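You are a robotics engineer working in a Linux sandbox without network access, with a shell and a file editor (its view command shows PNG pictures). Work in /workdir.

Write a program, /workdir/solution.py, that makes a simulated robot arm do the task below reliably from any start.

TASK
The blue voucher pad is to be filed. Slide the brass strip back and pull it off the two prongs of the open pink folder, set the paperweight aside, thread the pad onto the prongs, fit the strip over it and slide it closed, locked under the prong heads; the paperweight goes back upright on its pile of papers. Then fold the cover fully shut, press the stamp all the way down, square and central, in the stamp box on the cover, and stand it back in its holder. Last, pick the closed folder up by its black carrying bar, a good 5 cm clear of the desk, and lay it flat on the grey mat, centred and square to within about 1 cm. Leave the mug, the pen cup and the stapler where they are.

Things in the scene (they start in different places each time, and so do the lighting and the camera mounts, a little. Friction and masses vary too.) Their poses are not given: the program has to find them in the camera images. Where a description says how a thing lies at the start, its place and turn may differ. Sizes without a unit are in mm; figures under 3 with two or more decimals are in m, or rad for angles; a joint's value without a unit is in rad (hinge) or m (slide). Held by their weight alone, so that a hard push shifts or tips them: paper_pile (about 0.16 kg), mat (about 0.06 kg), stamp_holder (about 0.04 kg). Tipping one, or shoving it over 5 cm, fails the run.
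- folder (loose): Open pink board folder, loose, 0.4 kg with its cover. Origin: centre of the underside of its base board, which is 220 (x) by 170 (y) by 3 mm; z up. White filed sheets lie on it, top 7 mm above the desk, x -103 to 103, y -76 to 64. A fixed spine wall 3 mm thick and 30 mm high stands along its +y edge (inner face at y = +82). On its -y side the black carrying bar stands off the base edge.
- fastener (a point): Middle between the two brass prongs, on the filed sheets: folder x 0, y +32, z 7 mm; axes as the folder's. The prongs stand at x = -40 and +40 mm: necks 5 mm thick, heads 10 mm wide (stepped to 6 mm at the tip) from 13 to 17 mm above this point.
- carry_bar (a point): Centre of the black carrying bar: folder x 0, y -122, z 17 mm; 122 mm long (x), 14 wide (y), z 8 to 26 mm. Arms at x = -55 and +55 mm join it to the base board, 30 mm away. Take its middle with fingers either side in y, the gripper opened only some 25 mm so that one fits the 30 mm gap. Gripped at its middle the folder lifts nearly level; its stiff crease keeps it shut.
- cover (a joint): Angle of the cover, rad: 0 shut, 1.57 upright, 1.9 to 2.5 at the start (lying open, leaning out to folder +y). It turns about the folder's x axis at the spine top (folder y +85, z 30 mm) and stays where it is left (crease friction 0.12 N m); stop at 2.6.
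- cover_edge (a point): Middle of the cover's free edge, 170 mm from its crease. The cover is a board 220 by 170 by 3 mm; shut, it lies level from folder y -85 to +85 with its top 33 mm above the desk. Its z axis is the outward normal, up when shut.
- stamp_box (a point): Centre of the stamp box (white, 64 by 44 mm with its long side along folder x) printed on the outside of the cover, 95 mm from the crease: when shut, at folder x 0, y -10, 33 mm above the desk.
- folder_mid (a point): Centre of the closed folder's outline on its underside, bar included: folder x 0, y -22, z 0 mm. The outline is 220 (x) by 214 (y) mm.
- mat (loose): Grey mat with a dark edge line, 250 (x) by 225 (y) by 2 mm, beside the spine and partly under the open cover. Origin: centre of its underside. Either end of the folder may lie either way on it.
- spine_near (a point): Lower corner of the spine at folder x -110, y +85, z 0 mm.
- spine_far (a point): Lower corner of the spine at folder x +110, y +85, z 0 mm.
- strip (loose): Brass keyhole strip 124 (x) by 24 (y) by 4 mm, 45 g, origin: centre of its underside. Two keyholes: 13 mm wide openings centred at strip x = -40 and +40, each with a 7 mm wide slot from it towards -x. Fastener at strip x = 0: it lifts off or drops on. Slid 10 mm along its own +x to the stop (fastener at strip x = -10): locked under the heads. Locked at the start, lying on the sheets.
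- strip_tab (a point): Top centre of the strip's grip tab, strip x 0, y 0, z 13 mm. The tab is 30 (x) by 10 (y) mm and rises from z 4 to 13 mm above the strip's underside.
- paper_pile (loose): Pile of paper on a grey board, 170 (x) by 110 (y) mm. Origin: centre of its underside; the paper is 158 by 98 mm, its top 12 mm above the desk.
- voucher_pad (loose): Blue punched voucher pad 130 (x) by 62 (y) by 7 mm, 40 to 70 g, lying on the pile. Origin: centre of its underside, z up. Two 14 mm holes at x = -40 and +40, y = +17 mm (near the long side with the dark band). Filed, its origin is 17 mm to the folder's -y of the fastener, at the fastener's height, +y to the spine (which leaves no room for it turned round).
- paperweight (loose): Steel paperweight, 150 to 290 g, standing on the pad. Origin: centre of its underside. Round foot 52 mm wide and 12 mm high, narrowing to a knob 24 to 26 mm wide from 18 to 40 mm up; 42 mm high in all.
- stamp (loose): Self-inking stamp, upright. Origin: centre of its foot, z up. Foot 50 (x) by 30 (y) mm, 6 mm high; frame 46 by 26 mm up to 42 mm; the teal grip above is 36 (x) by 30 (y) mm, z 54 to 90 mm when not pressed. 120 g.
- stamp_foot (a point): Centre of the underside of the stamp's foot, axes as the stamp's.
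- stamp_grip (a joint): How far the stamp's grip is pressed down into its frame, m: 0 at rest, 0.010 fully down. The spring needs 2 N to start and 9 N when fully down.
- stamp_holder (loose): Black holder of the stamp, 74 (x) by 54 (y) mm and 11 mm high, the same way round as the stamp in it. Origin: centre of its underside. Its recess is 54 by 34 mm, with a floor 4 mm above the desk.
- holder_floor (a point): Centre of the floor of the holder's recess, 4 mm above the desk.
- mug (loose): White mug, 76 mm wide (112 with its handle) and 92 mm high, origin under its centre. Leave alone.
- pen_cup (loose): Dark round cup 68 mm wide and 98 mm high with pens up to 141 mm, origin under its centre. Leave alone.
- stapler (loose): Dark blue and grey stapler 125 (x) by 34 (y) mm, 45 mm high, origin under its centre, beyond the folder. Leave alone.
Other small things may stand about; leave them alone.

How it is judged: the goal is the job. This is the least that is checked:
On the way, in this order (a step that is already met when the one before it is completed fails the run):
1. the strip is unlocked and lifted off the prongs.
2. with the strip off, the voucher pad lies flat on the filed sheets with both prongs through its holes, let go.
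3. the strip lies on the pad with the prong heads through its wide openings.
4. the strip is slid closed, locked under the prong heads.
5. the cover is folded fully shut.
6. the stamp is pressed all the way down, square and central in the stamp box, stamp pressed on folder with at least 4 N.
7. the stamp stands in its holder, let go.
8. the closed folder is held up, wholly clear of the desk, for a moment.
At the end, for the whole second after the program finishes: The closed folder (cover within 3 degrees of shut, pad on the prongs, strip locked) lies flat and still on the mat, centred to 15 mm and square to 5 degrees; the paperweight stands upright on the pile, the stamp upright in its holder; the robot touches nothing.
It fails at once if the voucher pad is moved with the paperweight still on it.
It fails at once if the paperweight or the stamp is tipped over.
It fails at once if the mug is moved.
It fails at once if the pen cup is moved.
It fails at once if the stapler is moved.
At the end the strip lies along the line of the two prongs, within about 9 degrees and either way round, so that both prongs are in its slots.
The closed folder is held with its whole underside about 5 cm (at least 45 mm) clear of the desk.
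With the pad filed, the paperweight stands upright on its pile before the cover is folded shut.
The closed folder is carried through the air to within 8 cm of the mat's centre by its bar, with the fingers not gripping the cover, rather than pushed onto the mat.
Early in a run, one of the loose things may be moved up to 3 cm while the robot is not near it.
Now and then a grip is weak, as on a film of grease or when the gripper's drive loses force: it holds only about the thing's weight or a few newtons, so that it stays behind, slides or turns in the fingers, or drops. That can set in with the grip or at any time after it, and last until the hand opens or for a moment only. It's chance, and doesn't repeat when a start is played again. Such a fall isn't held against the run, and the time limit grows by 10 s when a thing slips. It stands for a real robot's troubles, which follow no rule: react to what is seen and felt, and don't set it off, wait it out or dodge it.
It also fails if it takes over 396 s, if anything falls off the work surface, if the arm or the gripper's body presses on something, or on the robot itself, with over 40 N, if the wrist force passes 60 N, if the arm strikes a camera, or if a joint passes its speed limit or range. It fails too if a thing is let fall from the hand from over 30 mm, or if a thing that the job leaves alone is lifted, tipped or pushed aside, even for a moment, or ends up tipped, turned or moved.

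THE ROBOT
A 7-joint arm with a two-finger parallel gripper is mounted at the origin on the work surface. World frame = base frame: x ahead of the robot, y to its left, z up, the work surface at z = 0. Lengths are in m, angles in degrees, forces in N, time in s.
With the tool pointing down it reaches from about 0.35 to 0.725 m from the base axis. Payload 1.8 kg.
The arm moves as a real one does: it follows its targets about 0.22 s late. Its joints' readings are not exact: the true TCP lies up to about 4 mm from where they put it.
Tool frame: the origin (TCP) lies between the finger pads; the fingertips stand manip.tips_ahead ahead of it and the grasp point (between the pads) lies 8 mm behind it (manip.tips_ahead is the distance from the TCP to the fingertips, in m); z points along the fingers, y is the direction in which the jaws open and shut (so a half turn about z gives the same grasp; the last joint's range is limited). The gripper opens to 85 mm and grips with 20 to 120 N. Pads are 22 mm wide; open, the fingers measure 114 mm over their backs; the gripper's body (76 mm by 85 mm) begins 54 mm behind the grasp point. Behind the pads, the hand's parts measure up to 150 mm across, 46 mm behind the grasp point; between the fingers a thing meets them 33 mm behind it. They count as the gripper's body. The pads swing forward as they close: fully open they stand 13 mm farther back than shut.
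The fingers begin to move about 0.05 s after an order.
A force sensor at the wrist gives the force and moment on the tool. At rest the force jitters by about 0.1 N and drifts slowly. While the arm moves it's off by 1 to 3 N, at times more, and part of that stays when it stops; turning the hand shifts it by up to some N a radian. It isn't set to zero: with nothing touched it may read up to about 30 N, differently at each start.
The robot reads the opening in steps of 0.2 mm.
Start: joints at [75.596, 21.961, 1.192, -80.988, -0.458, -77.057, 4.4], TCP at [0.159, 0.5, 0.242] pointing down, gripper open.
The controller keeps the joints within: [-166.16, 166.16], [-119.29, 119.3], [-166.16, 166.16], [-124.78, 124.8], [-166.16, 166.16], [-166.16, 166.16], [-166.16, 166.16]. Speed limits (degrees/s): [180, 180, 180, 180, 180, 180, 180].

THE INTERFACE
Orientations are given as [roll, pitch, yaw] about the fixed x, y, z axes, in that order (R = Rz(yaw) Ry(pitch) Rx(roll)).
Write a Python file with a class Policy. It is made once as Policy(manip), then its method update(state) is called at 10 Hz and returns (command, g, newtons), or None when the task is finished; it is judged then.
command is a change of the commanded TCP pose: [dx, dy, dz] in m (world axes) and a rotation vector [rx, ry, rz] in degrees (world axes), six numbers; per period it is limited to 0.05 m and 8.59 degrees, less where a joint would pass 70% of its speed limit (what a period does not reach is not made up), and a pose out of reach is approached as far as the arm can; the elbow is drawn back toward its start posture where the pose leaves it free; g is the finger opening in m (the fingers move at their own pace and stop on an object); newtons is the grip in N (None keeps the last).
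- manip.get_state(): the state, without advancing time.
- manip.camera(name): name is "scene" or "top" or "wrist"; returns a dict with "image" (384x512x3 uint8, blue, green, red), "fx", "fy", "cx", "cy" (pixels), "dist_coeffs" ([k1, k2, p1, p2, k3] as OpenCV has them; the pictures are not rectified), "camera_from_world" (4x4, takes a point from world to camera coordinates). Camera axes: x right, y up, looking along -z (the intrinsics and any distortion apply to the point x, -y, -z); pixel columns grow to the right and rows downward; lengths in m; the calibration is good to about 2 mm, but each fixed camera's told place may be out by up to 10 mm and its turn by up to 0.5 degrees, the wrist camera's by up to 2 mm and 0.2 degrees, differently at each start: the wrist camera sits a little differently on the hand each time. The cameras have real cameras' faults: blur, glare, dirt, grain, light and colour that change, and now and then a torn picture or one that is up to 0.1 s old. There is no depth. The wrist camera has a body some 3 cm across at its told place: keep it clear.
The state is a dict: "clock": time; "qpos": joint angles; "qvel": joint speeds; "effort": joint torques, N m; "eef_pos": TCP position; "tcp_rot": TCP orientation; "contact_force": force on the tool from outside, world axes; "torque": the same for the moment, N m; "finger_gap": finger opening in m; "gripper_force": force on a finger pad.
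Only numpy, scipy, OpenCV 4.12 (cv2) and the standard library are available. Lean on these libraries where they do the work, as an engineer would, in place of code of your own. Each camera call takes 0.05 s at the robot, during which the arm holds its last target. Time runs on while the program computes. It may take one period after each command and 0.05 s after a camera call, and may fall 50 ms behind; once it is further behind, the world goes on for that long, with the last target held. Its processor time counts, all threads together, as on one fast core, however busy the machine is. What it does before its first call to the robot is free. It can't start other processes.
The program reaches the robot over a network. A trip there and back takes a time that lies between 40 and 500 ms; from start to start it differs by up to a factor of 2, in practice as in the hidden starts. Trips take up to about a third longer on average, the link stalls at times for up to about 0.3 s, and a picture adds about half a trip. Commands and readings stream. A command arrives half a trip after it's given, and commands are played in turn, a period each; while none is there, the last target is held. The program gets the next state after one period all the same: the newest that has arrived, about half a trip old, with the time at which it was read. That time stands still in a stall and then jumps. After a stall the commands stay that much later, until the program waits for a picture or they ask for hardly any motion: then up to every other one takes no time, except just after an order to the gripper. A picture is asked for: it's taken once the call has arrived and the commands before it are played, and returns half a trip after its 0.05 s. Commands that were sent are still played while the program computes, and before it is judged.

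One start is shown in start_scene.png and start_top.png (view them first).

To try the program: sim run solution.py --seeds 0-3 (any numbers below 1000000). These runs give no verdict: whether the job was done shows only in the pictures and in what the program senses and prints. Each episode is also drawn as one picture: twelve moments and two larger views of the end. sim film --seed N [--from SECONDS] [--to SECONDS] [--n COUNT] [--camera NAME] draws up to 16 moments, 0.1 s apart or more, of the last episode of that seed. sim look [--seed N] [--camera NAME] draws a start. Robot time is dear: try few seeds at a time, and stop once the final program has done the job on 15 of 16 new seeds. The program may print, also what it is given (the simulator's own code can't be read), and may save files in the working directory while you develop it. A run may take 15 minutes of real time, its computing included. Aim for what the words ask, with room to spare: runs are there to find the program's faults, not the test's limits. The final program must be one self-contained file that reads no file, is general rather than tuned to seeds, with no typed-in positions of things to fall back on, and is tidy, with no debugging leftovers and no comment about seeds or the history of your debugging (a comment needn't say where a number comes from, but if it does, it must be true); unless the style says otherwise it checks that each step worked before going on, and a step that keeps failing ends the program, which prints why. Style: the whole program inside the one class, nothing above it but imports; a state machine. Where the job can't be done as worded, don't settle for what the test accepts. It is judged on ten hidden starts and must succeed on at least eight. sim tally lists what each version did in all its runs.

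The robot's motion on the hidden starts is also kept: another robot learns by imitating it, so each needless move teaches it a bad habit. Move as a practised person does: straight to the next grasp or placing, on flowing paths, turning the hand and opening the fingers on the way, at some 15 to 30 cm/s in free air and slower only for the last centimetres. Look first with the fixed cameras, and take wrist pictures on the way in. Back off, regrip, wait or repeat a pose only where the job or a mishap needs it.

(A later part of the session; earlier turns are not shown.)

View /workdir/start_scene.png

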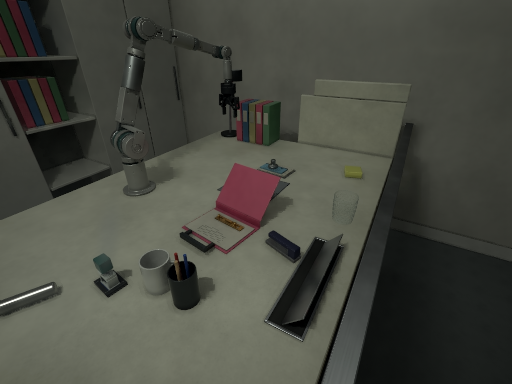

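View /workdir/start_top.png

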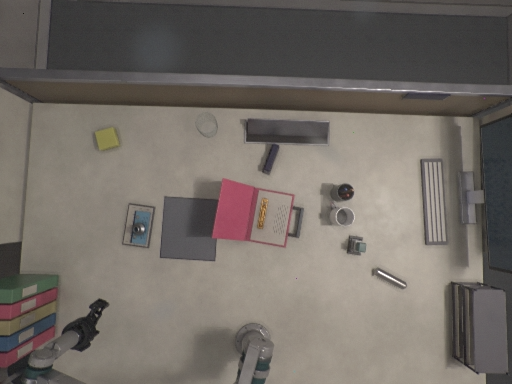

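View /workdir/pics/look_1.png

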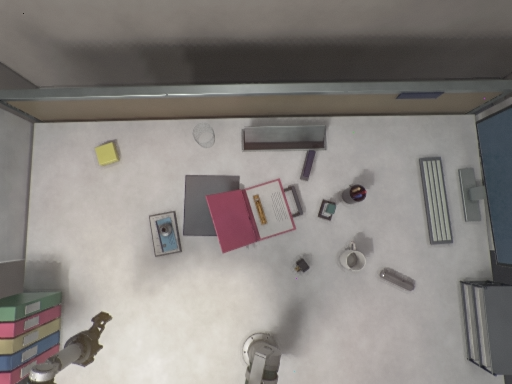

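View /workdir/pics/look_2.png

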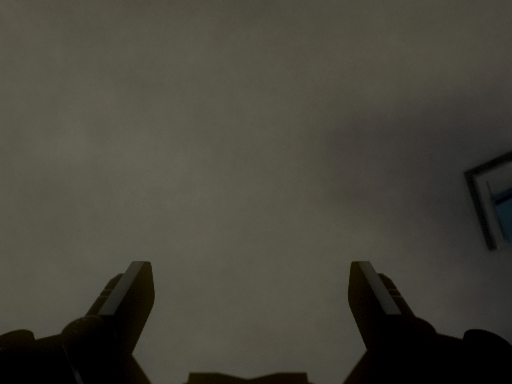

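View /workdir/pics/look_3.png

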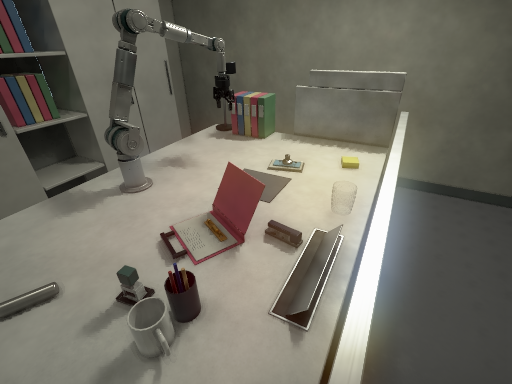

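```bash
mkdir -p /workdir/dev /workdir/data; cd /workdir; cat > dev/probe.py <<'E'
import numpy as np, cv2, pickle, time, os
class Policy:
    def __init__(s, manip):
        s.m=manip
        print([a for a in dir(manip) if not a.startswith('_')], manip.tips_ahead, os.getcwd())
    def update(s, st):
        d={'state':st}
        for n in ('top','scene','wrist'):
            t=s.m.get_state()['clock']
            d[n]=s.m.camera(n)
            print(n,t,s.m.get_state()['clock'])
        for n in ('top','scene'): d[n+'2']=s.m.camera(n)
        k=len([f for f in os.listdir('data') if f.startswith('start')])
        pickle.dump(d,open('data/start_%s.pkl'%('%d'%(time.time()*1000)),'wb'))
        np.set_printoptions(precision=4,suppress=True)
        print(st)
        for n in ('top','scene','wrist'): print(n,{k:v for k,v in d[n].items() if k!='image'})
        return None
E
time sim run dev/probe.py --seeds 0; ls data pics
```

```text
seed 0: ran (2.84 s)
  peaks (forces smoothed over 0.04 s; joint_speed as a share of its limit): {'wrist_N': 0.29, 'joint_speed': 0.02}
  printed:
    ['Unreachable', 'camera', 'get_state', 'tips_ahead'] 0.011 /workdir
    top 0.0 0.2167
    scene 0.2167 0.5333
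    wrist 0.5333 0.8333
    {'clock': 0.0, 'qpos': array([ 75.5798,  22.2898,   1.4908, -81.2071,  -0.096 , -76.997 ,
             4.2306]), 'qvel': array([-0.4887,  0.1872,  0.0995, -0.2122,  2.9466, -0.0184, -0.0035]), 'effort': array([ -0.1869, -17.4815,  -0.8017,   7.3618,  -0.3608,  -0.0444,
             0.0073]), 'eef_pos': array([0.1544, 0.5009, 0.2375]), 'tcp_rot': array([-179.5649,    0.5203,   72.776 ]), 'contact_force': array([  4.5138,   8.4278, -14.1008]), 'torque': array([ 0.2106, -0.2734, -0.0977]), 'gripper_force': 0.0, 'finger_gap': 0.08543200000000001}
    top {'fx': 314.83200000000005, 'fy': 314.44800000000004, 'cx': 253.036, 'cy': 193.50799999999998, 'dist_coeffs': array([-0.0525,  0.0642,  0.0005,  0.0004, -0.0226]), 'camera_from_world': array([[-0.0102, -0.9999,  0.0017,  0.0143],
           [ 0.9944, -0.01  ,  0.105 , -0.6183],
           [-0.105 ,  0.0027,  0.9945, -1.2087],
           [ 0.    ,  0.    ,  0.    ,  1.    ]])}
    scene {'fx': 263.6088888888889, 'fy': 263.6088888888889, 'cx': 255.5, 'cy': 191.5, 'dist_coeffs': array([-0.0091,  0.0116,  0.    ,  0.    ,  0.    ]), 'camera_from_world': array([[ 0.8835,  0.4685,  0.0005, -0.5352],
           [-0.2358,  0.4439,  0.8645,  0.0191],
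           [ 0.4048, -0.7639,  0.5027, -1.1726],
           [ 0.    ,  0.    ,  0.    ,  1.    ]])}
    wrist {'fx': 344.576, 'fy': 345.3333333333333, 'cx': 255.5, 'cy': 191.5, 'dist_coeffs': array([-0.0602,  0.06  ,  0.    ,  0.    ,  0.    ]), 'camera_from_world': array([[ 0.9551, -0.296 , -0.0078,  0.0019],
           [ 0.2767,  0.9015, -0.3328, -0.4516],
           [ 0.1056,  0.3157,  0.943 , -0.5489],
           [ 0.    ,  0.    ,  0.    ,  1.    ]])}
1 run
data:
start_1799216638791.pkl

pics:
look_1.png
look_2.png
look_3.png

real	0m16.021s
user	0m0.051s
sys	0m0.032s
```

```bash
cd /workdir; sed -i 's/^        print(st)/        return None/; /print(n,t/d; /print(\[a/d' dev/probe.py; time sim run dev/probe.py --seeds 1-19 | grep -v peaks; ls data pics
```

```text
seed 1: ran (3.62 s)
seed 2: ran (2.72 s)
seed 3: ran (2.9 s)
seed 4: ran (3.24 s)
seed 5: ran (3.02 s)
seed 6: ran (3.09 s)
seed 7: ran (3.32 s)
seed 8: ran (3.73 s)
seed 9: ran (3.22 s)
seed 10: ran (3.09 s)
seed 11: ran (3.39 s)
seed 12: ran (3.29 s)
seed 13: ran (2.96 s)
seed 14: ran (2.74 s)
seed 15: ran (3.27 s)
seed 16: ran (2.78 s)
seed 17: ran (3.23 s)
seed 18: ran (3.31 s)
seed 19: ran (3.34 s)
19 run
data:
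start_1799216638791.pkl
start_1799216658354.pkl
start_1799216660530.pkl
start_1799216660733.pkl
start_1799216662525.pkl
start_1799216674591.pkl
start_1799216677344.pkl
start_1799216678033.pkl
start_1799216681451.pkl
start_1799216692410.pkl
start_1799216695236.pkl
start_1799216697055.pkl
start_1799216700083.pkl
start_1799216709687.pkl
start_1799216712648.pkl
start_1799216715736.pkl
start_1799216718272.pkl
start_1799216731395.pkl
start_1799216733050.pkl
start_1799216736658.pkl

pics:
look_1.png
look_2.png
look_3.png

real	1m33.525s
user	0m0.051s
sys	0m0.031s
```

```bash
cd /workdir; cat > dev/mont.py <<'E'
import pickle,glob,cv2,numpy as np
D=[pickle.load(open(f,'rb')) for f in sorted(glob.glob('data/start_*'))]
def proj(c,P):
    T=c['camera_from_world'];p=(P@T[:3,:3].T+T[:3,3])*[1,-1,-1]
    K=np.array([[c['fx'],0,c['cx']],[0,c['fy'],c['cy']],[0,0,1]])
    return cv2.projectPoints(p.reshape(-1,3),np.zeros(3),np.zeros(3),K,c['dist_coeffs'])[0].reshape(P.shape[:-1]+(2,))
xs=np.arange(.8,.25,-.002);ys=np.arange(.55,-.55,-.002)
Y,X=np.meshgrid(ys,xs);P=np.stack([X,Y,0*X+.005],-1)
o=[]
for i,d in enumerate(D):
    uv=proj(d['top'],P).astype('f4')
    im=cv2.remap(d['top']['image'],uv[...,0],uv[...,1],cv2.INTER_CUBIC)
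    cv2.putText(im,str(i),(5,20),0,.6,(0,0,255),2);o.append(im)
    print(i,np.linalg.inv(d['top']['camera_from_world'])[:3,3].round(3),np.linalg.inv(d['scene']['camera_from_world'])[:3,3].round(3),d['state']['eef_pos'].round(3),d['state']['tcp_rot'].round(1), d['top']['fx'],d['wrist']['fx'])
o.append(o[0]*0)
cv2.imwrite('pics/m1.png',np.vstack([np.hstack(o[i:i+3]) for i in range(0,12,3)]))
cv2.imwrite('pics/m2.png',np.vstack([np.hstack(o[i:i+3]) for i in range(12,21,3)]))
s=[d['scene']['image'][100:384,30:430] for d in D]
cv2.imwrite('pics/m3.png',np.vstack([np.hstack(s[i:i+4]) for i in range(0,20,4)]))
E
python3 dev/mont.py
```

View /workdir/pics/m1.png

View /workdir/pics/m2.png

View /workdir/pics/m3.png

```text
0 [0.488 0.011 1.267] [ 0.952 -0.653  0.573] [0.154 0.501 0.238] [-179.6    0.5   72.8] 314.83200000000005 344.576
1 [0.481 0.039 1.295] [ 0.97  -0.644  0.555] [0.154 0.501 0.238] [-179.6    0.5   72.8] 314.83200000000005 344.576
2 [0.466 0.024 1.285] [ 0.956 -0.674  0.531] [0.154 0.501 0.238] [-179.6    0.5   72.8] 314.83200000000005 344.576
3 [0.493 0.022 1.295] [ 0.97  -0.659  0.557] [0.154 0.501 0.238] [-179.6    0.5   72.8] 314.83200000000005 344.576
4 [0.467 0.01  1.286] [ 0.968 -0.635  0.56 ] [0.154 0.501 0.238] [-179.6    0.5   72.8] 314.83200000000005 344.576
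5 [0.478 0.034 1.275] [ 0.96  -0.663  0.557] [0.154 0.501 0.238] [-179.6    0.5   72.8] 314.83200000000005 344.576
6 [0.461 0.012 1.27 ] [ 0.945 -0.667  0.532] [0.154 0.501 0.238] [-179.6    0.5   72.8] 314.83200000000005 344.576
7 [0.503 0.009 1.281] [ 0.955 -0.656  0.565] [0.154 0.501 0.238] [-179.6    0.5   72.8] 314.83200000000005 344.576
8 [0.5   0.029 1.284] [ 0.988 -0.652  0.531] [0.154 0.501 0.238] [-179.6    0.5   72.8] 314.83200000000005 344.576
9 [0.481 0.024 1.292] [ 0.957 -0.644  0.544] [0.154 0.501 0.238] [-179.6    0.5   72.8] 314.83200000000005 344.576
10 [0.505 0.01  1.296] [ 0.955 -0.645  0.556] [0.154 0.501 0.238] [-179.6    0.5   72.8] 314.83200000000005 344.576
11 [0.472 0.014 1.297] [ 0.946 -0.636  0.555] [0.154 0.501 0.238] [-179.6    0.5   72.8] 314.83200000000005 344.576
12 [0.485 0.029 1.278] [ 0.958 -0.644  0.565] [0.154 0.501 0.238] [-179.6    0.5   72.8] 314.83200000000005 344.576
13 [0.502 0.021 1.295] [ 0.974 -0.649  0.56 ] [0.154 0.501 0.238] [-179.6    0.5   72.8] 314.83200000000005 344.576
14 [0.498 0.025 1.284] [ 0.97 -0.66  0.55] [0.154 0.501 0.238] [-179.6    0.5   72.8] 314.83200000000005 344.576
15 [0.477 0.026 1.293] [ 0.953 -0.677  0.54 ] [0.154 0.501 0.238] [-179.6    0.5   72.8] 314.83200000000005 344.576
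16 [ 0.476 -0.     1.289] [ 0.977 -0.654  0.54 ] [0.154 0.501 0.238] [-179.6    0.5   72.8] 314.83200000000005 344.576
17 [0.503 0.036 1.276] [ 0.967 -0.664  0.557] [0.154 0.501 0.238] [-179.6    0.5   72.8] 314.83200000000005 344.576
18 [0.489 0.005 1.286] [ 0.965 -0.648  0.535] [0.154 0.501 0.238] [-179.6    0.5   72.8] 314.83200000000005 344.576
19 [0.503 0.017 1.284] [ 0.98  -0.655  0.546] [0.154 0.501 0.238] [-179.6    0.5   72.8] 314.83200000000005 344.576
```

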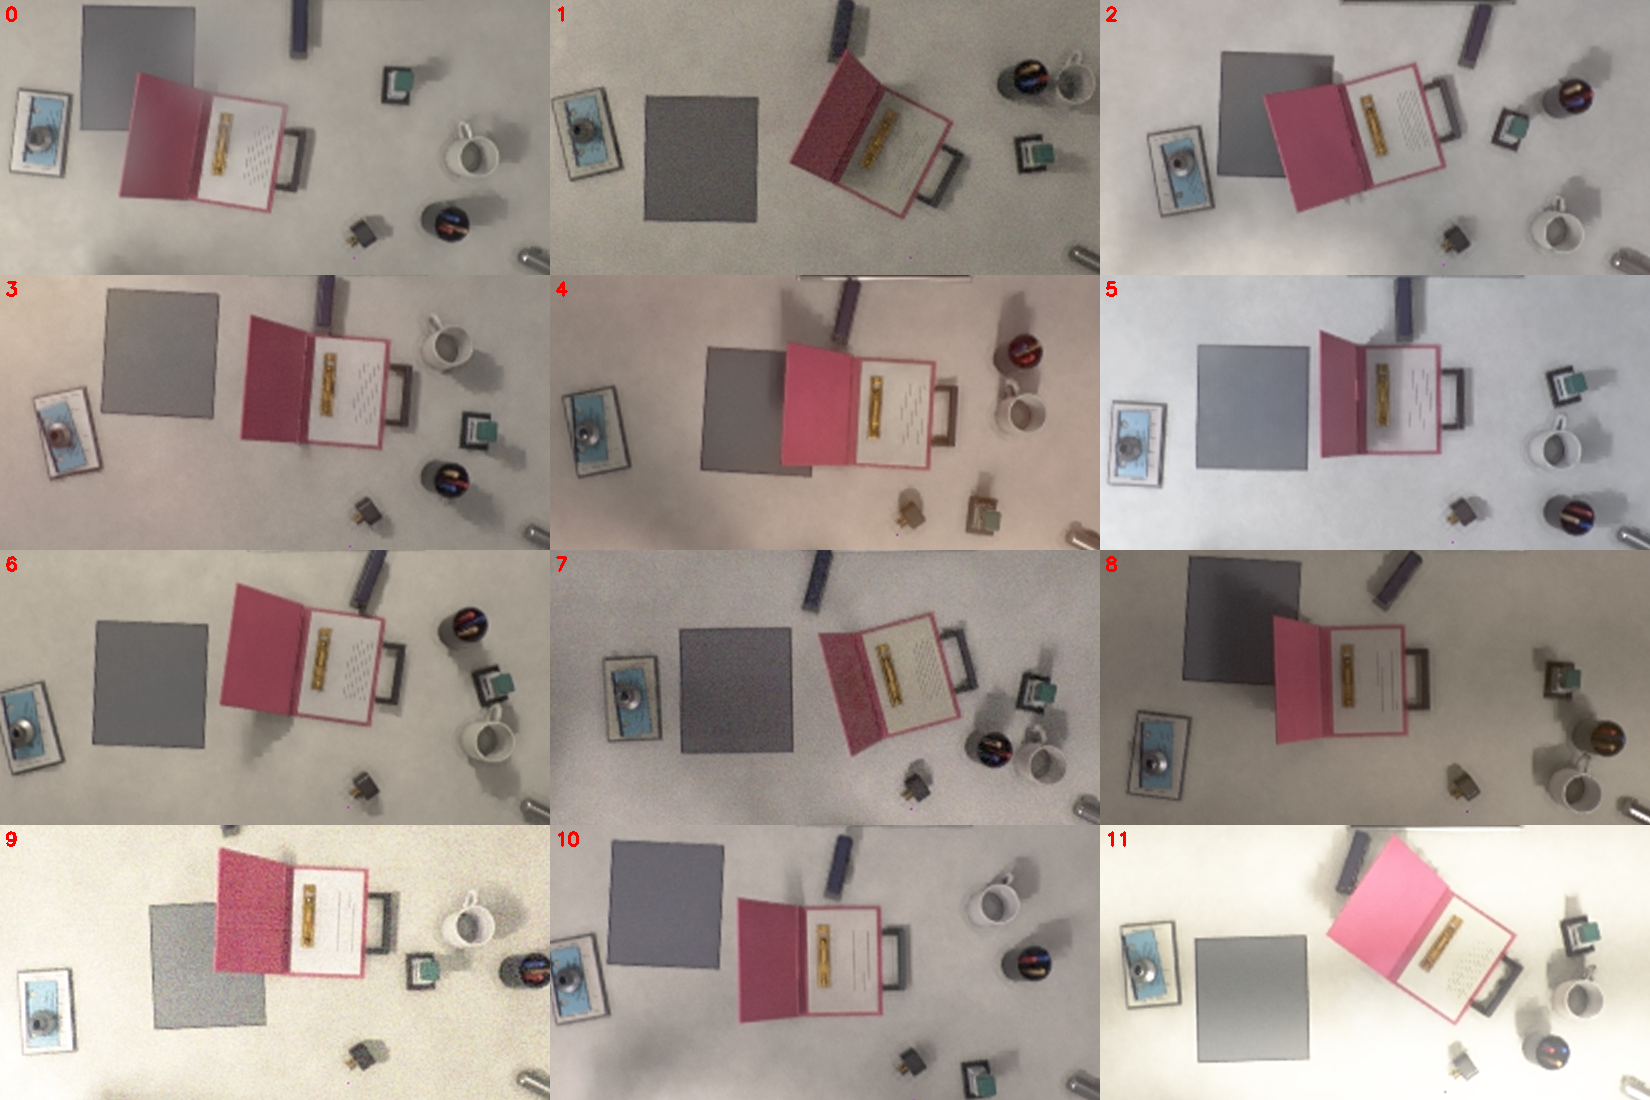

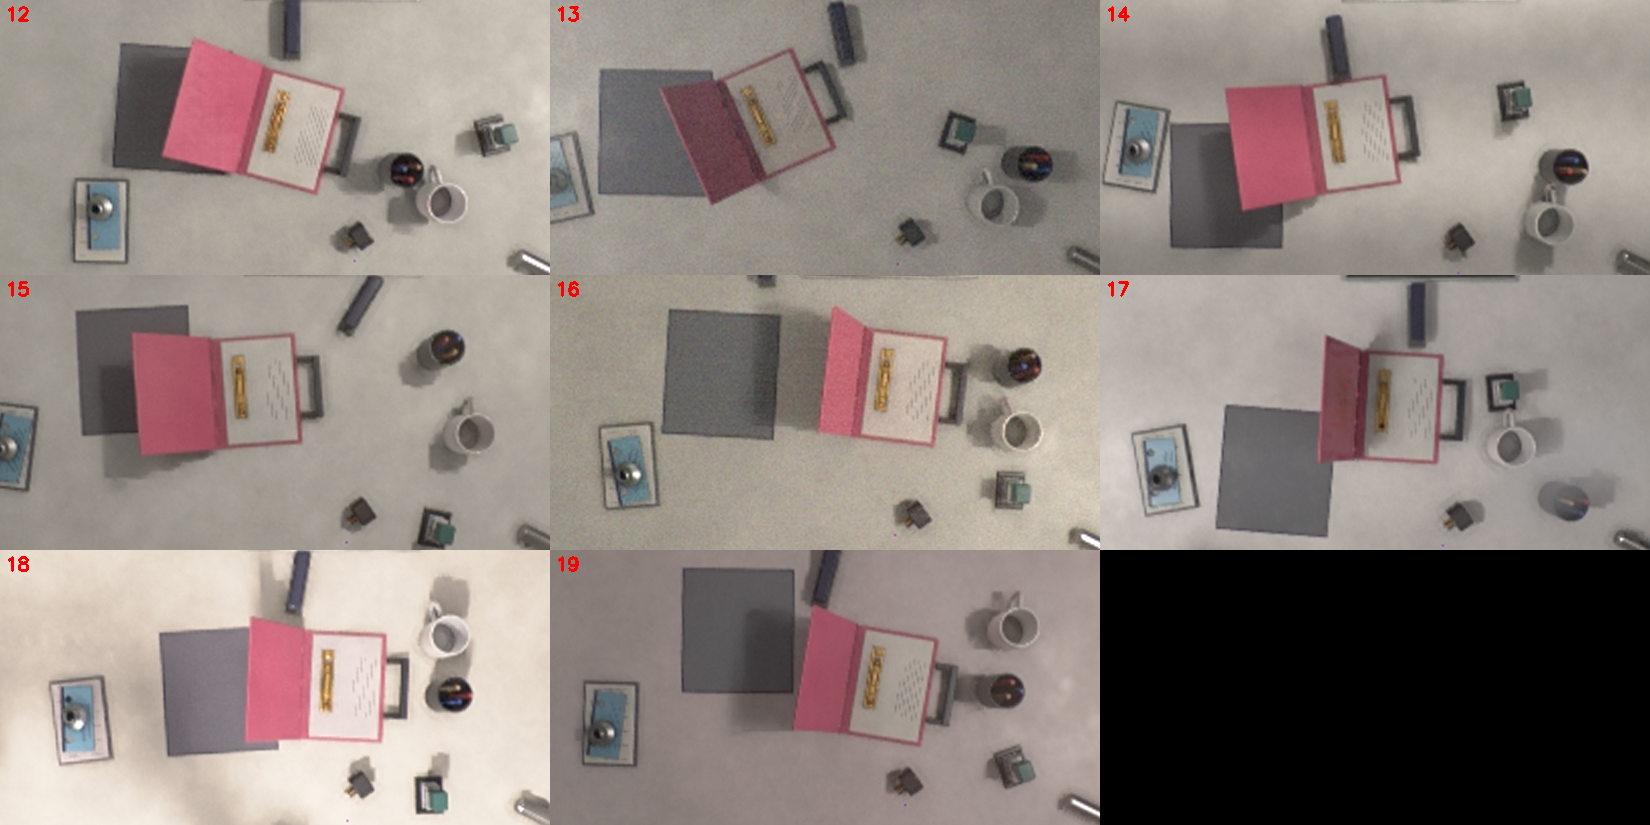

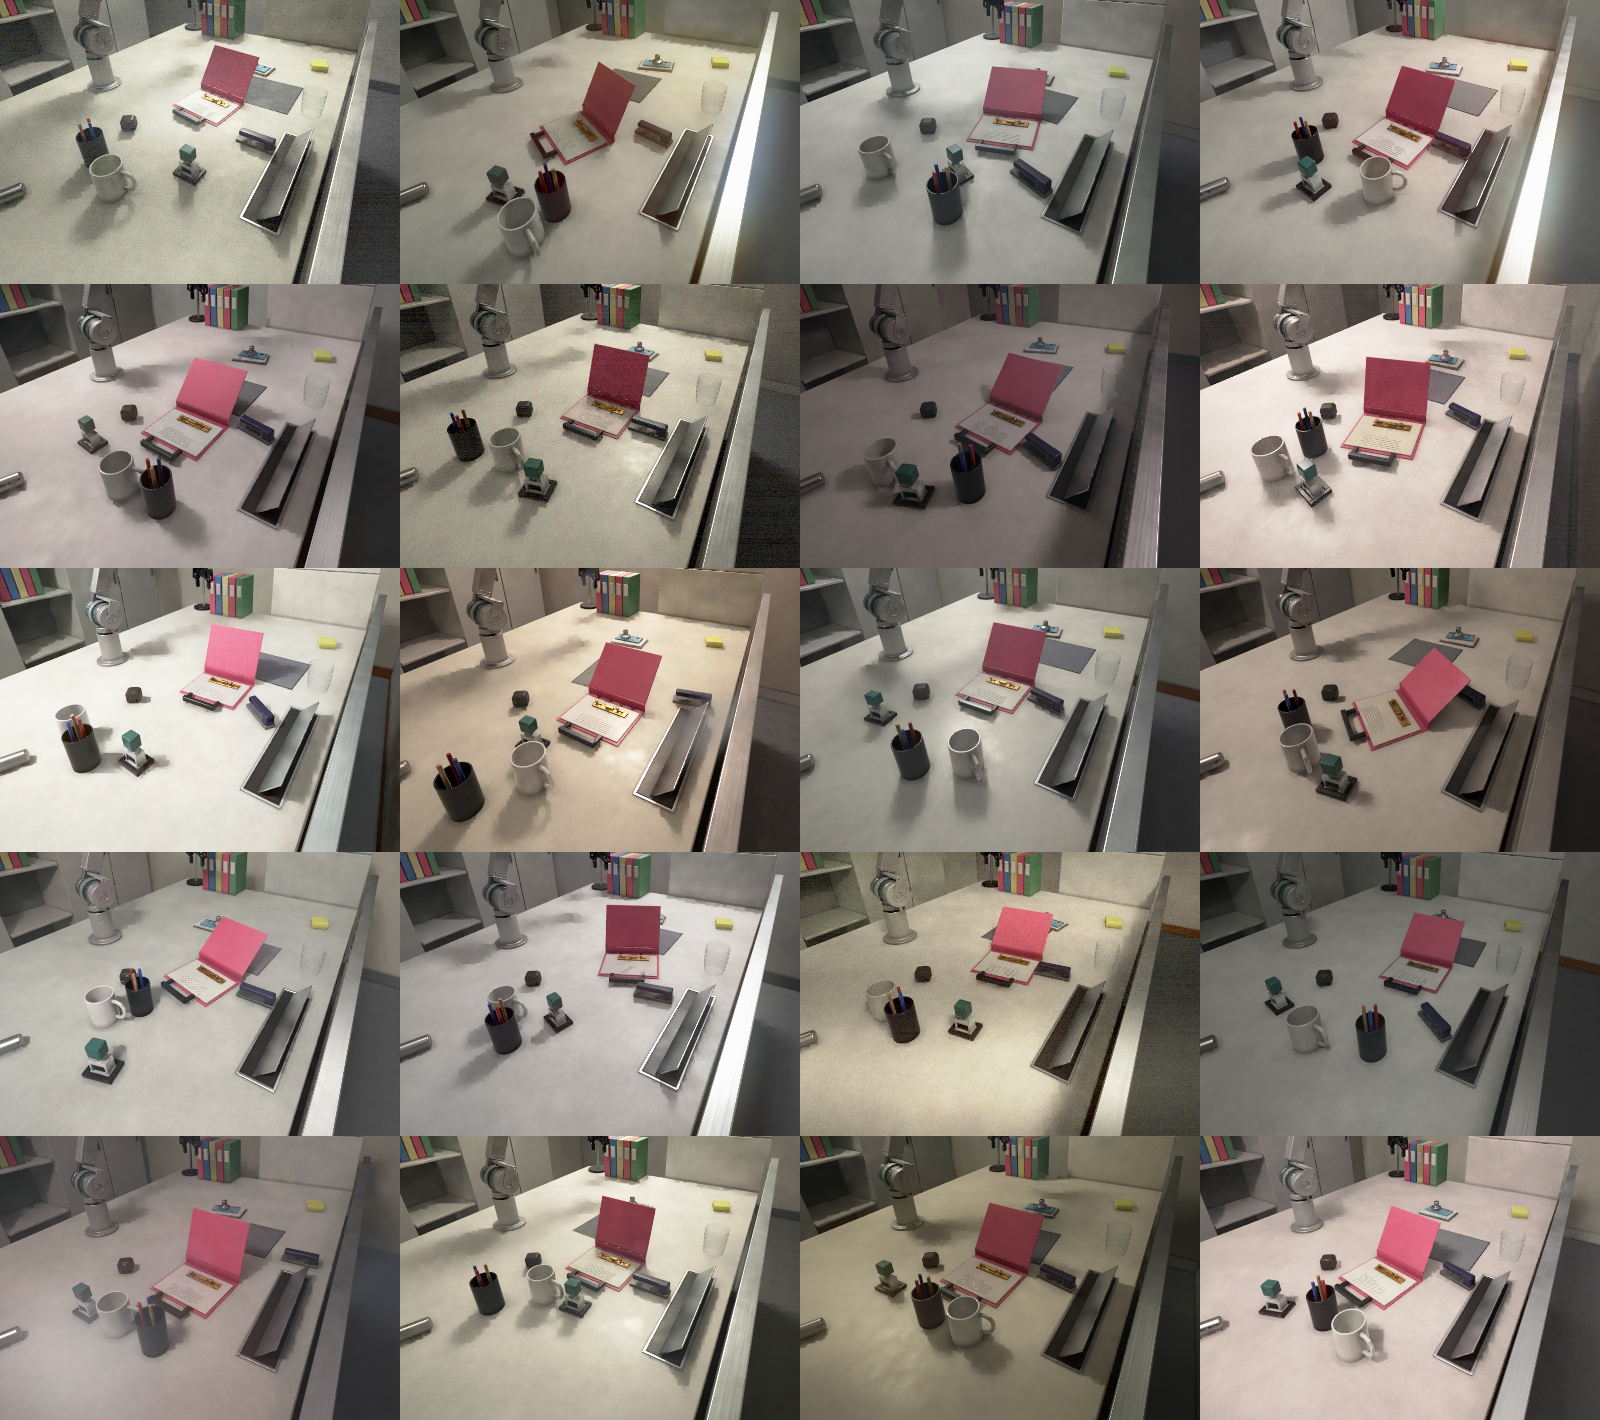

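```bash
cd /workdir; cat > dev/t1.py <<'E'
import pickle,glob,cv2,numpy as np
D=[pickle.load(open(f,'rb')) for f in sorted(glob.glob('data/start_*'))]
o=[]
for d in D:
    im=cv2.GaussianBlur(d['top']['image'].astype('f4'),(0,0),.8)[130:290,100:400]
    w=np.median(im.reshape(-1,3),0); n=im/w
    b,g,r=cv2.split(n); s=(b+g+r)/3+.15
    pink=(r-g)/s; cy=(g-r)/s; yel=(g-b)/s
    print(w.round(), np.sort(pink.ravel())[-1000].round(2), np.sort(cy.ravel())[-12].round(2))
    o.append(np.hstack([np.clip(x*255,0,255) for x in (pink,cy*2,yel*2)]).astype('u1'))
cv2.imwrite('pics/m1.png',np.vstack([np.hstack(o[i:i+2]) for i in range(0,20,2)]))
for d in D[:6]:
    from scipy.spatial.transform import Rotation as R
    s=d['state'];T=np.eye(4);T[:3,:3]=R.from_euler('xyz',s['tcp_rot'],degrees=True).as_matrix();T[:3,3]=s['eef_pos']
    M=np.linalg.inv(T)@np.linalg.inv(d['wrist']['camera_from_world']);print(M[:3,3].round(4),R.from_matrix(M[:3,:3]).as_euler('xyz',degrees=True).round(2), s['qpos'].round(2),s['eef_pos'])
cv2.imwrite('pics/m2.png',np.vstack([np.hstack([d['wrist']['image'] for d in D[i:i+4]]) for i in range(0,16,4)]))
E
python3 dev/t1.py
```

View /workdir/pics/m1.png

View /workdir/pics/m2.png

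```text
[143. 152. 157.] 0.39 0.24
[123. 133. 141.] 0.42 0.27
[158. 161. 165.] 0.5 0.18
[138. 147. 158.] 0.5 0.28
[127. 136. 155.] 0.54 0.25
[180. 176. 176.] 0.35 0.22
[142. 155. 164.] 0.55 0.24
[135. 141. 151.] 0.34 0.28
[106. 117. 127.] 0.51 0.2
[201. 223. 231.] 0.49 0.21
[150. 156. 164.] 0.48 0.27
[215. 231. 240.] 0.37 0.19
[149. 158. 168.] 0.52 0.22
[128. 135. 141.] 0.3 0.23
[142. 150. 160.] 0.54 0.22
[142. 150. 158.] 0.52 0.22
[139. 152. 160.] 0.43 0.22
[153. 157. 163.] 0.34 0.27
[199. 213. 227.] 0.5 0.28
[124. 127. 141.] 0.47 0.24
[ 0.0833  0.0008 -0.1305] [ 1.6108e+02 -1.0000e-02  8.9990e+01] [ 75.58  22.29   1.49 -81.21  -0.1  -77.     4.23] [0.15436253 0.50086518 0.23750915]
[ 0.0833  0.0008 -0.1305] [ 1.6108e+02 -2.0000e-02  8.9990e+01] [ 75.58  22.29   1.49 -81.21  -0.1  -77.     4.23] [0.15436071 0.50087065 0.23750686]
[ 0.0833  0.0008 -0.1305] [ 1.6108e+02 -1.0000e-02  8.9990e+01] [ 75.58  22.29   1.49 -81.21  -0.1  -77.     4.23] [0.15436313 0.50086667 0.23750536]
[ 0.0833  0.0008 -0.1306] [ 1.6108e+02 -1.0000e-02  8.9990e+01] [ 75.58  22.29   1.49 -81.21  -0.1  -77.     4.23] [0.15436133 0.50086763 0.23750687]
[ 0.0833  0.0008 -0.1306] [ 1.6108e+02 -1.0000e-02  8.9990e+01] [ 75.58  22.29   1.49 -81.21  -0.1  -77.     4.23] [0.15436202 0.50086922 0.23750783]
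[ 0.0833  0.0008 -0.1305] [ 1.6108e+02 -2.0000e-02  8.9990e+01] [ 75.58  22.29   1.49 -81.21  -0.1  -77.     4.23] [0.15436038 0.50086325 0.23750658]
```

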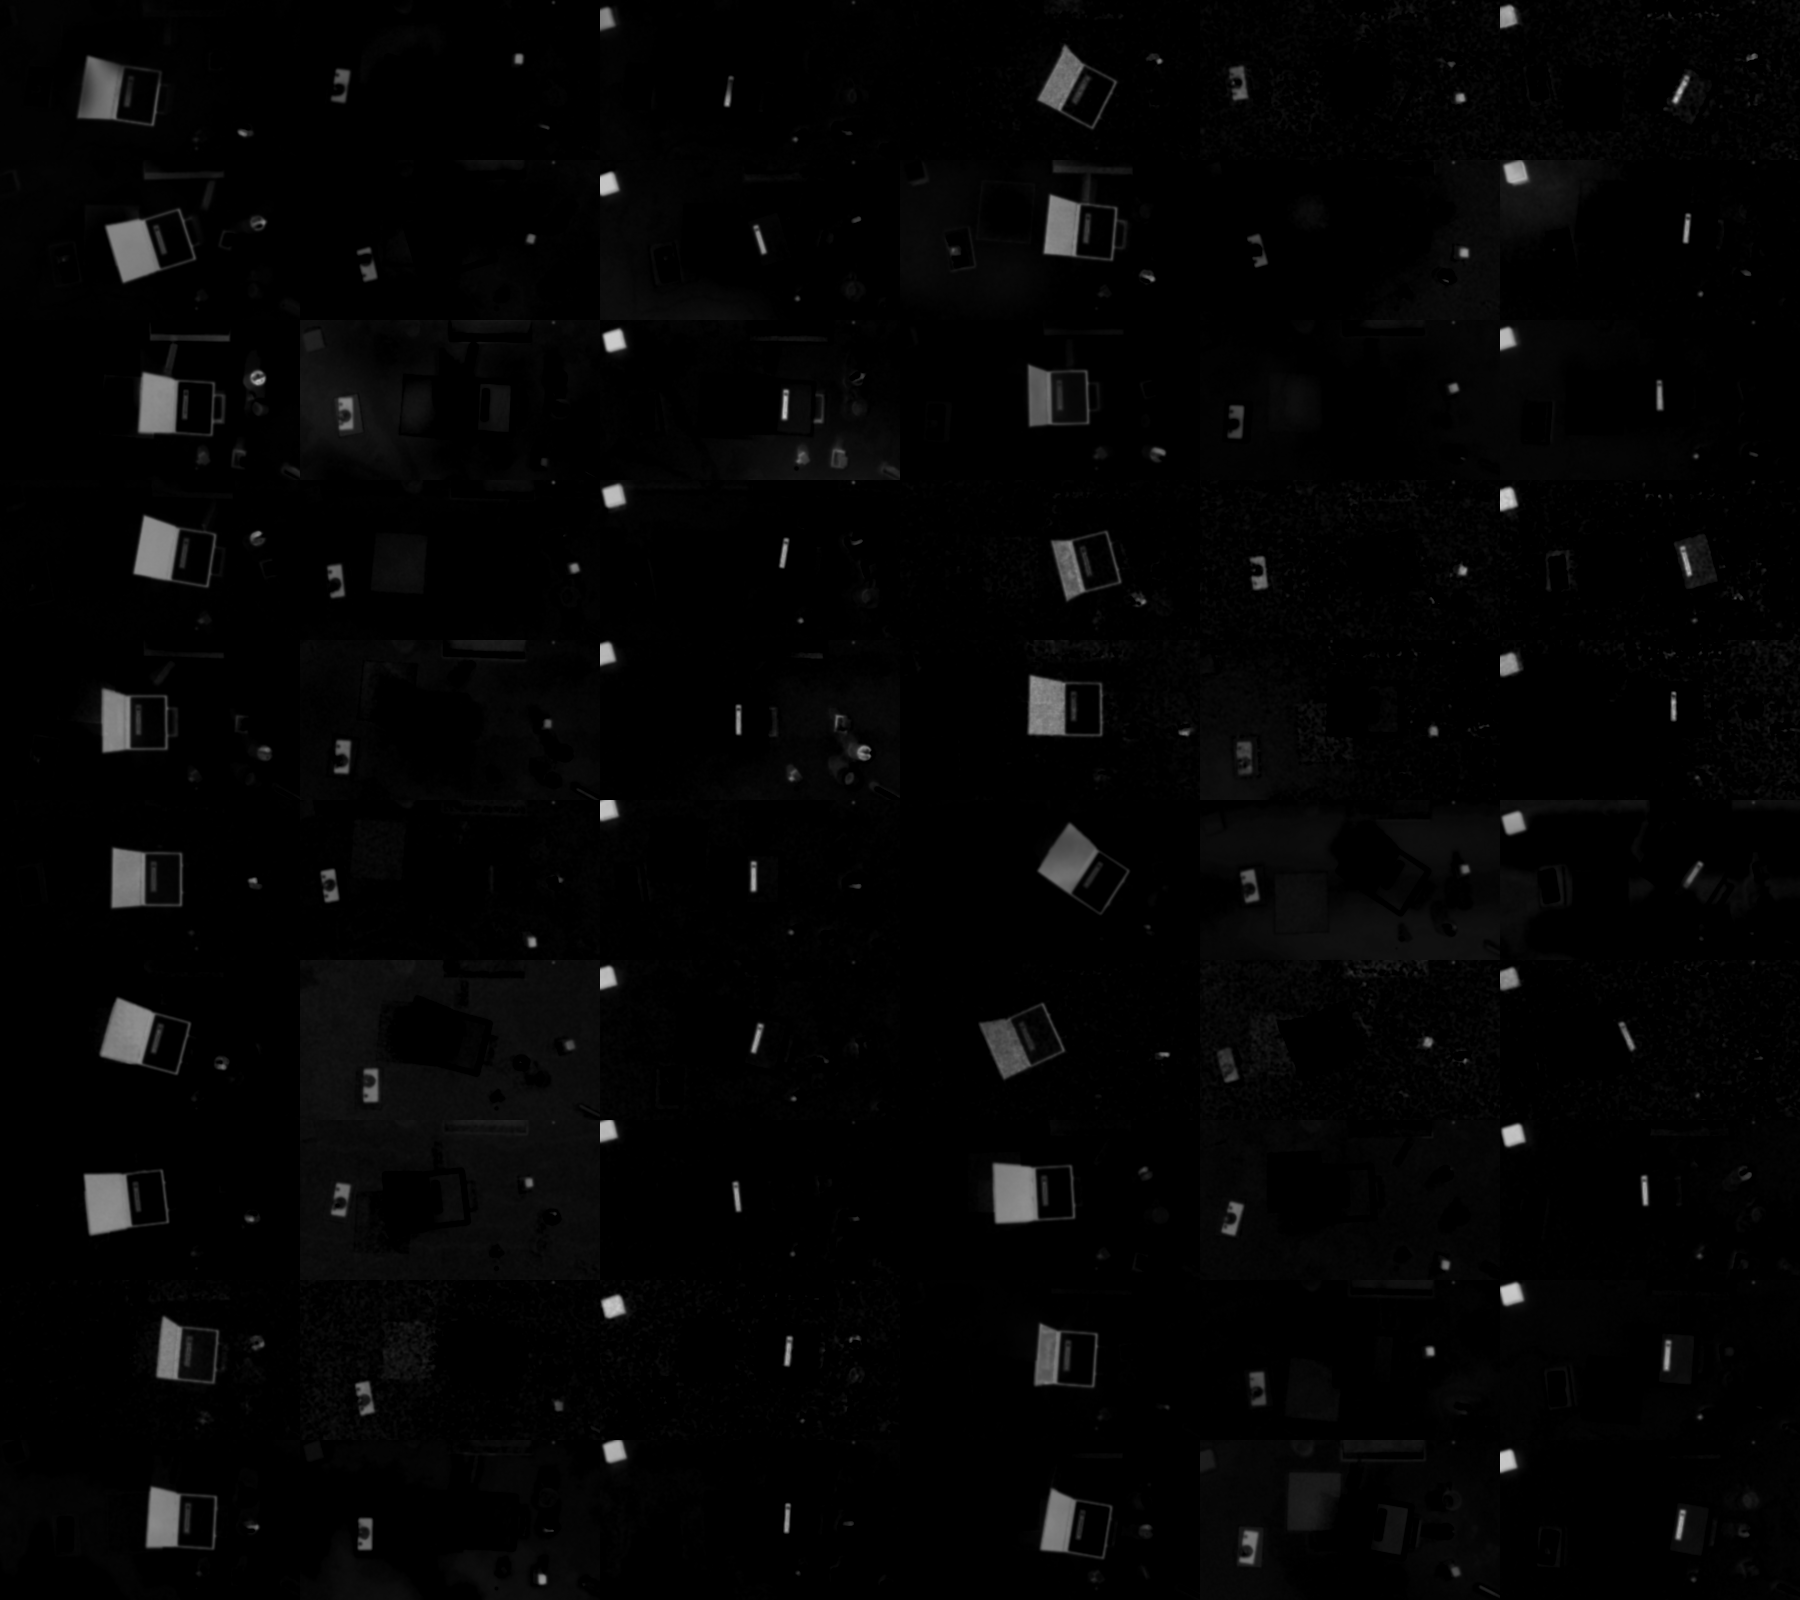

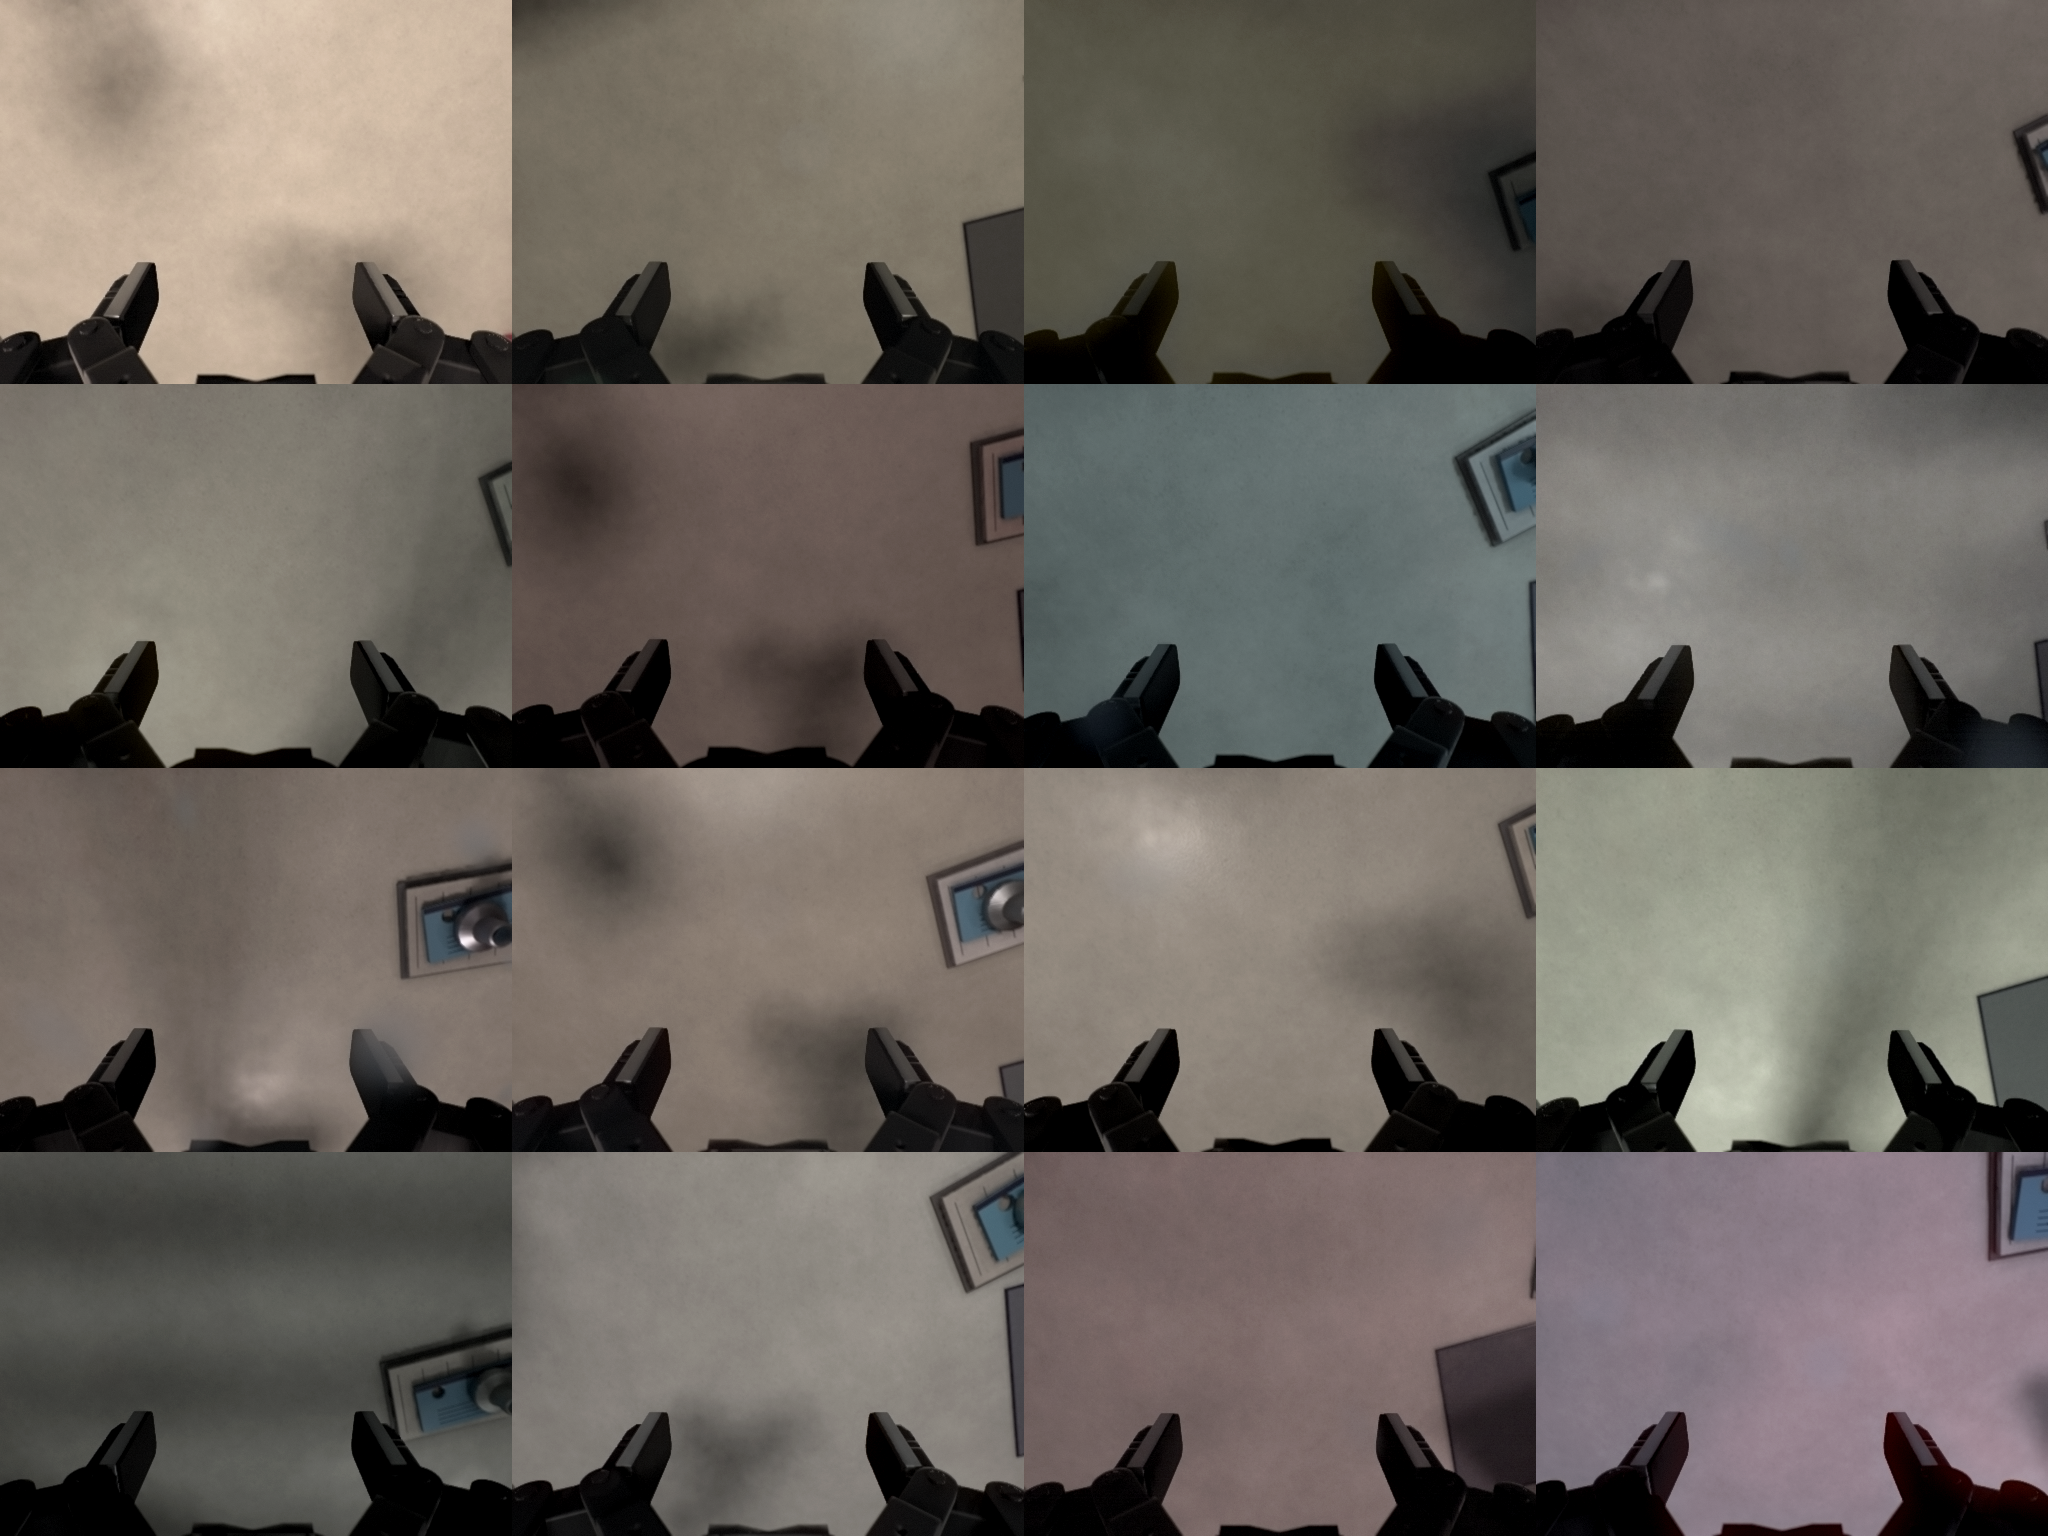

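```bash
cd /workdir; cat > dev/ex1.py <<'E'
import numpy as np, cv2, pickle, time, os
from scipy.spatial.transform import Rotation as Rot
def rz(a): return Rot.from_euler('z',a).as_matrix()
class Policy:
    def __init__(s, manip):
        s.m=manip; s.g=None; s.log=[]; s.pics=[]; s.gap=.085; s.tag=''
    def update(s, st):
        s.st=st
        if s.g is None:
            s.pos=st['eef_pos'].copy(); s.rot=Rot.from_euler('xyz',st['tcp_rot'],degrees=True); s.g=s.run()
        try: p,r=next(s.g)
        except StopIteration:
            f='data/ex_%d.pkl'%(time.time()*1000%1e9); pickle.dump((s.log,s.pics),open(f,'wb')); print(f); return None
        c=np.r_[p-s.pos,(r*s.rot.inv()).as_rotvec(degrees=True)]; s.pos=p.copy(); s.rot=r
        s.log.append((s.tag,dict(st),p.copy(),r.as_euler('xyz',degrees=True),s.gap))
        return c,s.gap,40
    def hold(s,n):
        for i in range(n): yield s.pos,s.rot
    def go(s,p,yaw,v=.2):
        p=np.array(p,float);p0=s.pos.copy();r0=s.rot;r1=Rot.from_euler('xyz',[np.pi,0,yaw]);w=(r1*r0.inv()).as_rotvec()
        n=int(max(np.linalg.norm(p-p0)/v*15,np.linalg.norm(w)*15,4))
        for i in range(1,n+1):
            u=i/n;u=u*u*(3-2*u); yield p0+(p-p0)*u,Rot.from_rotvec(w*u)*r0
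    def pic(s,tag,name='wrist'):
        c=s.m.camera(name); s.pics.append((tag,c,s.m.get_state(),len(s.log))); return c
    def look(s,tag):
        yield from s.hold(5); s.pic(tag)
    def ortho(s,c,z):
        xs=np.arange(.25,.8,.003);ys=np.arange(-.65,.65,.003);X,Y=np.meshgrid(xs,ys);P=np.stack([X,Y,0*X+z],-1)
        T=c['camera_from_world'];p=(P@T[:3,:3].T+T[:3,3])*[1,-1,-1]
        K=np.array([[c['fx'],0,c['cx']],[0,c['fy'],c['cy']],[0,0,1]])
        uv=cv2.projectPoints(p.reshape(-1,3),np.zeros(3),np.zeros(3),K,c['dist_coeffs'])[0].reshape(P.shape[:-1]+(2,)).astype('f4')
        im=cv2.GaussianBlur(cv2.remap(c['image'],uv[...,0],uv[...,1],1).astype('f4'),(0,0),1);return im/np.median(im.reshape(-1,3),0),P
    def blob(s,m,P,k=0):
        n,l,st,_=cv2.connectedComponentsWithStats(m.astype('u1'));i=1+np.argsort(-st[1:,4])[k];q=P[l==i][:,:2].astype('f4')
        (x,y),(w,h),a=cv2.minAreaRect(q*1000);a=np.radians(a if w>h else a+90);return np.array([x,y])/1000,(a+np.pi/2)%np.pi-np.pi/2
    def touch(s,tag,v,zmin):
        s.tag=tag; yield from s.hold(8); f0=s.st['contact_force'][2]
        while s.st['contact_force'][2]-f0<2.5 and s.pos[2]>zmin: yield s.pos-[0,0,v/10],s.rot
        yield from s.hold(12); s.pic(tag)
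        for i in range(20): yield s.pos+[0,0,.0002],s.rot
        s.tag=''
    def run(s):
        c=s.pic('top','top'); im,P=s.ortho(c,.012);b,g,r=cv2.split(im);S=(b+g+r)/3+.15
        fs,fy=s.blob(((g-b)/S>.2)&(abs(P[...,1])<.25)&(P[...,0]<.72),P)
        pd,py=s.blob(cv2.morphologyEx((((g-r)/S>.1)&(P[...,1]>.15)).astype('u1'),cv2.MORPH_CLOSE,np.ones((15,15))),P)
        im,P=s.ortho(c,.09);b,g,r=cv2.split(im);S=(b+g+r)/3+.15
        sp,sy=s.blob(((g-r)/S>.1)&(P[...,1]<-.1),P)
        print(fs,fy,pd,py,sp)
        yield from s.go([*pd,.25],py); yield from s.look('pile250')
        yield from s.go([*pd,.13],py); yield from s.look('pile130')
        yield from s.go([*pd,.085],py); yield from s.look('pile85')
        yield from s.go([*pd,.27],py)
        s.gap=.025
        yield from s.go([*fs,.27],fy); yield from s.look('f270')
        for z in (.14,.08,.045):
            yield from s.go([*fs,z],fy); yield from s.look('f%d'%(z*1000))
        q=fs+rz(fy)[:2,:2]@[0,-.065]
        for gap in (0,.03,.062):
            s.gap=gap
            yield from s.go([*q,.025 if gap<.05 else .021],fy); yield from s.touch('t%d'%(gap*1000),.003,.003)
        s.gap=.05
        yield from s.go([*q,.26],fy)
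        yield from s.go([*sp,.26],0); yield from s.look('s260')
        yield from s.go([*sp,.17],0); yield from s.look('s170')
        s.pic('top2','top')
E
time sim run dev/ex1.py --seeds 0-1
```

```text
seed 0: ran (52.33 s, 0.07 s of it while the program computed)
  peaks (forces smoothed over 0.04 s; joint_speed as a share of its limit): {'wrist_N': 16.87, 'joint_speed': 0.25}
  printed:
    [0.47759613 0.11148077] -0.1973954973674905 [0.5382699  0.46038995] -0.1418970844630021 [ 0.6295 -0.239 ]
    data/ex_217074662.pkl
seed 1: ran (53.71 s, 0.06 s of it while the program computed)
  peaks (forces smoothed over 0.04 s; joint_speed as a share of its limit): {'wrist_N': 18.71, 'joint_speed': 0.18}
  printed:
    [5.38343994e-01 3.53216171e-04] 0.29145651614584 [0.42493396 0.37198111] 0.278299651478251 [ 0.54099994 -0.266     ]
    data/ex_217076276.pkl
seed 0 drawn, picture: /workdir/pics/film_22_0.png
seed 1 drawn, picture: /workdir/pics/film_22_1.png
2 run

real	2m31.925s
user	0m0.058s
sys	0m0.024s
```

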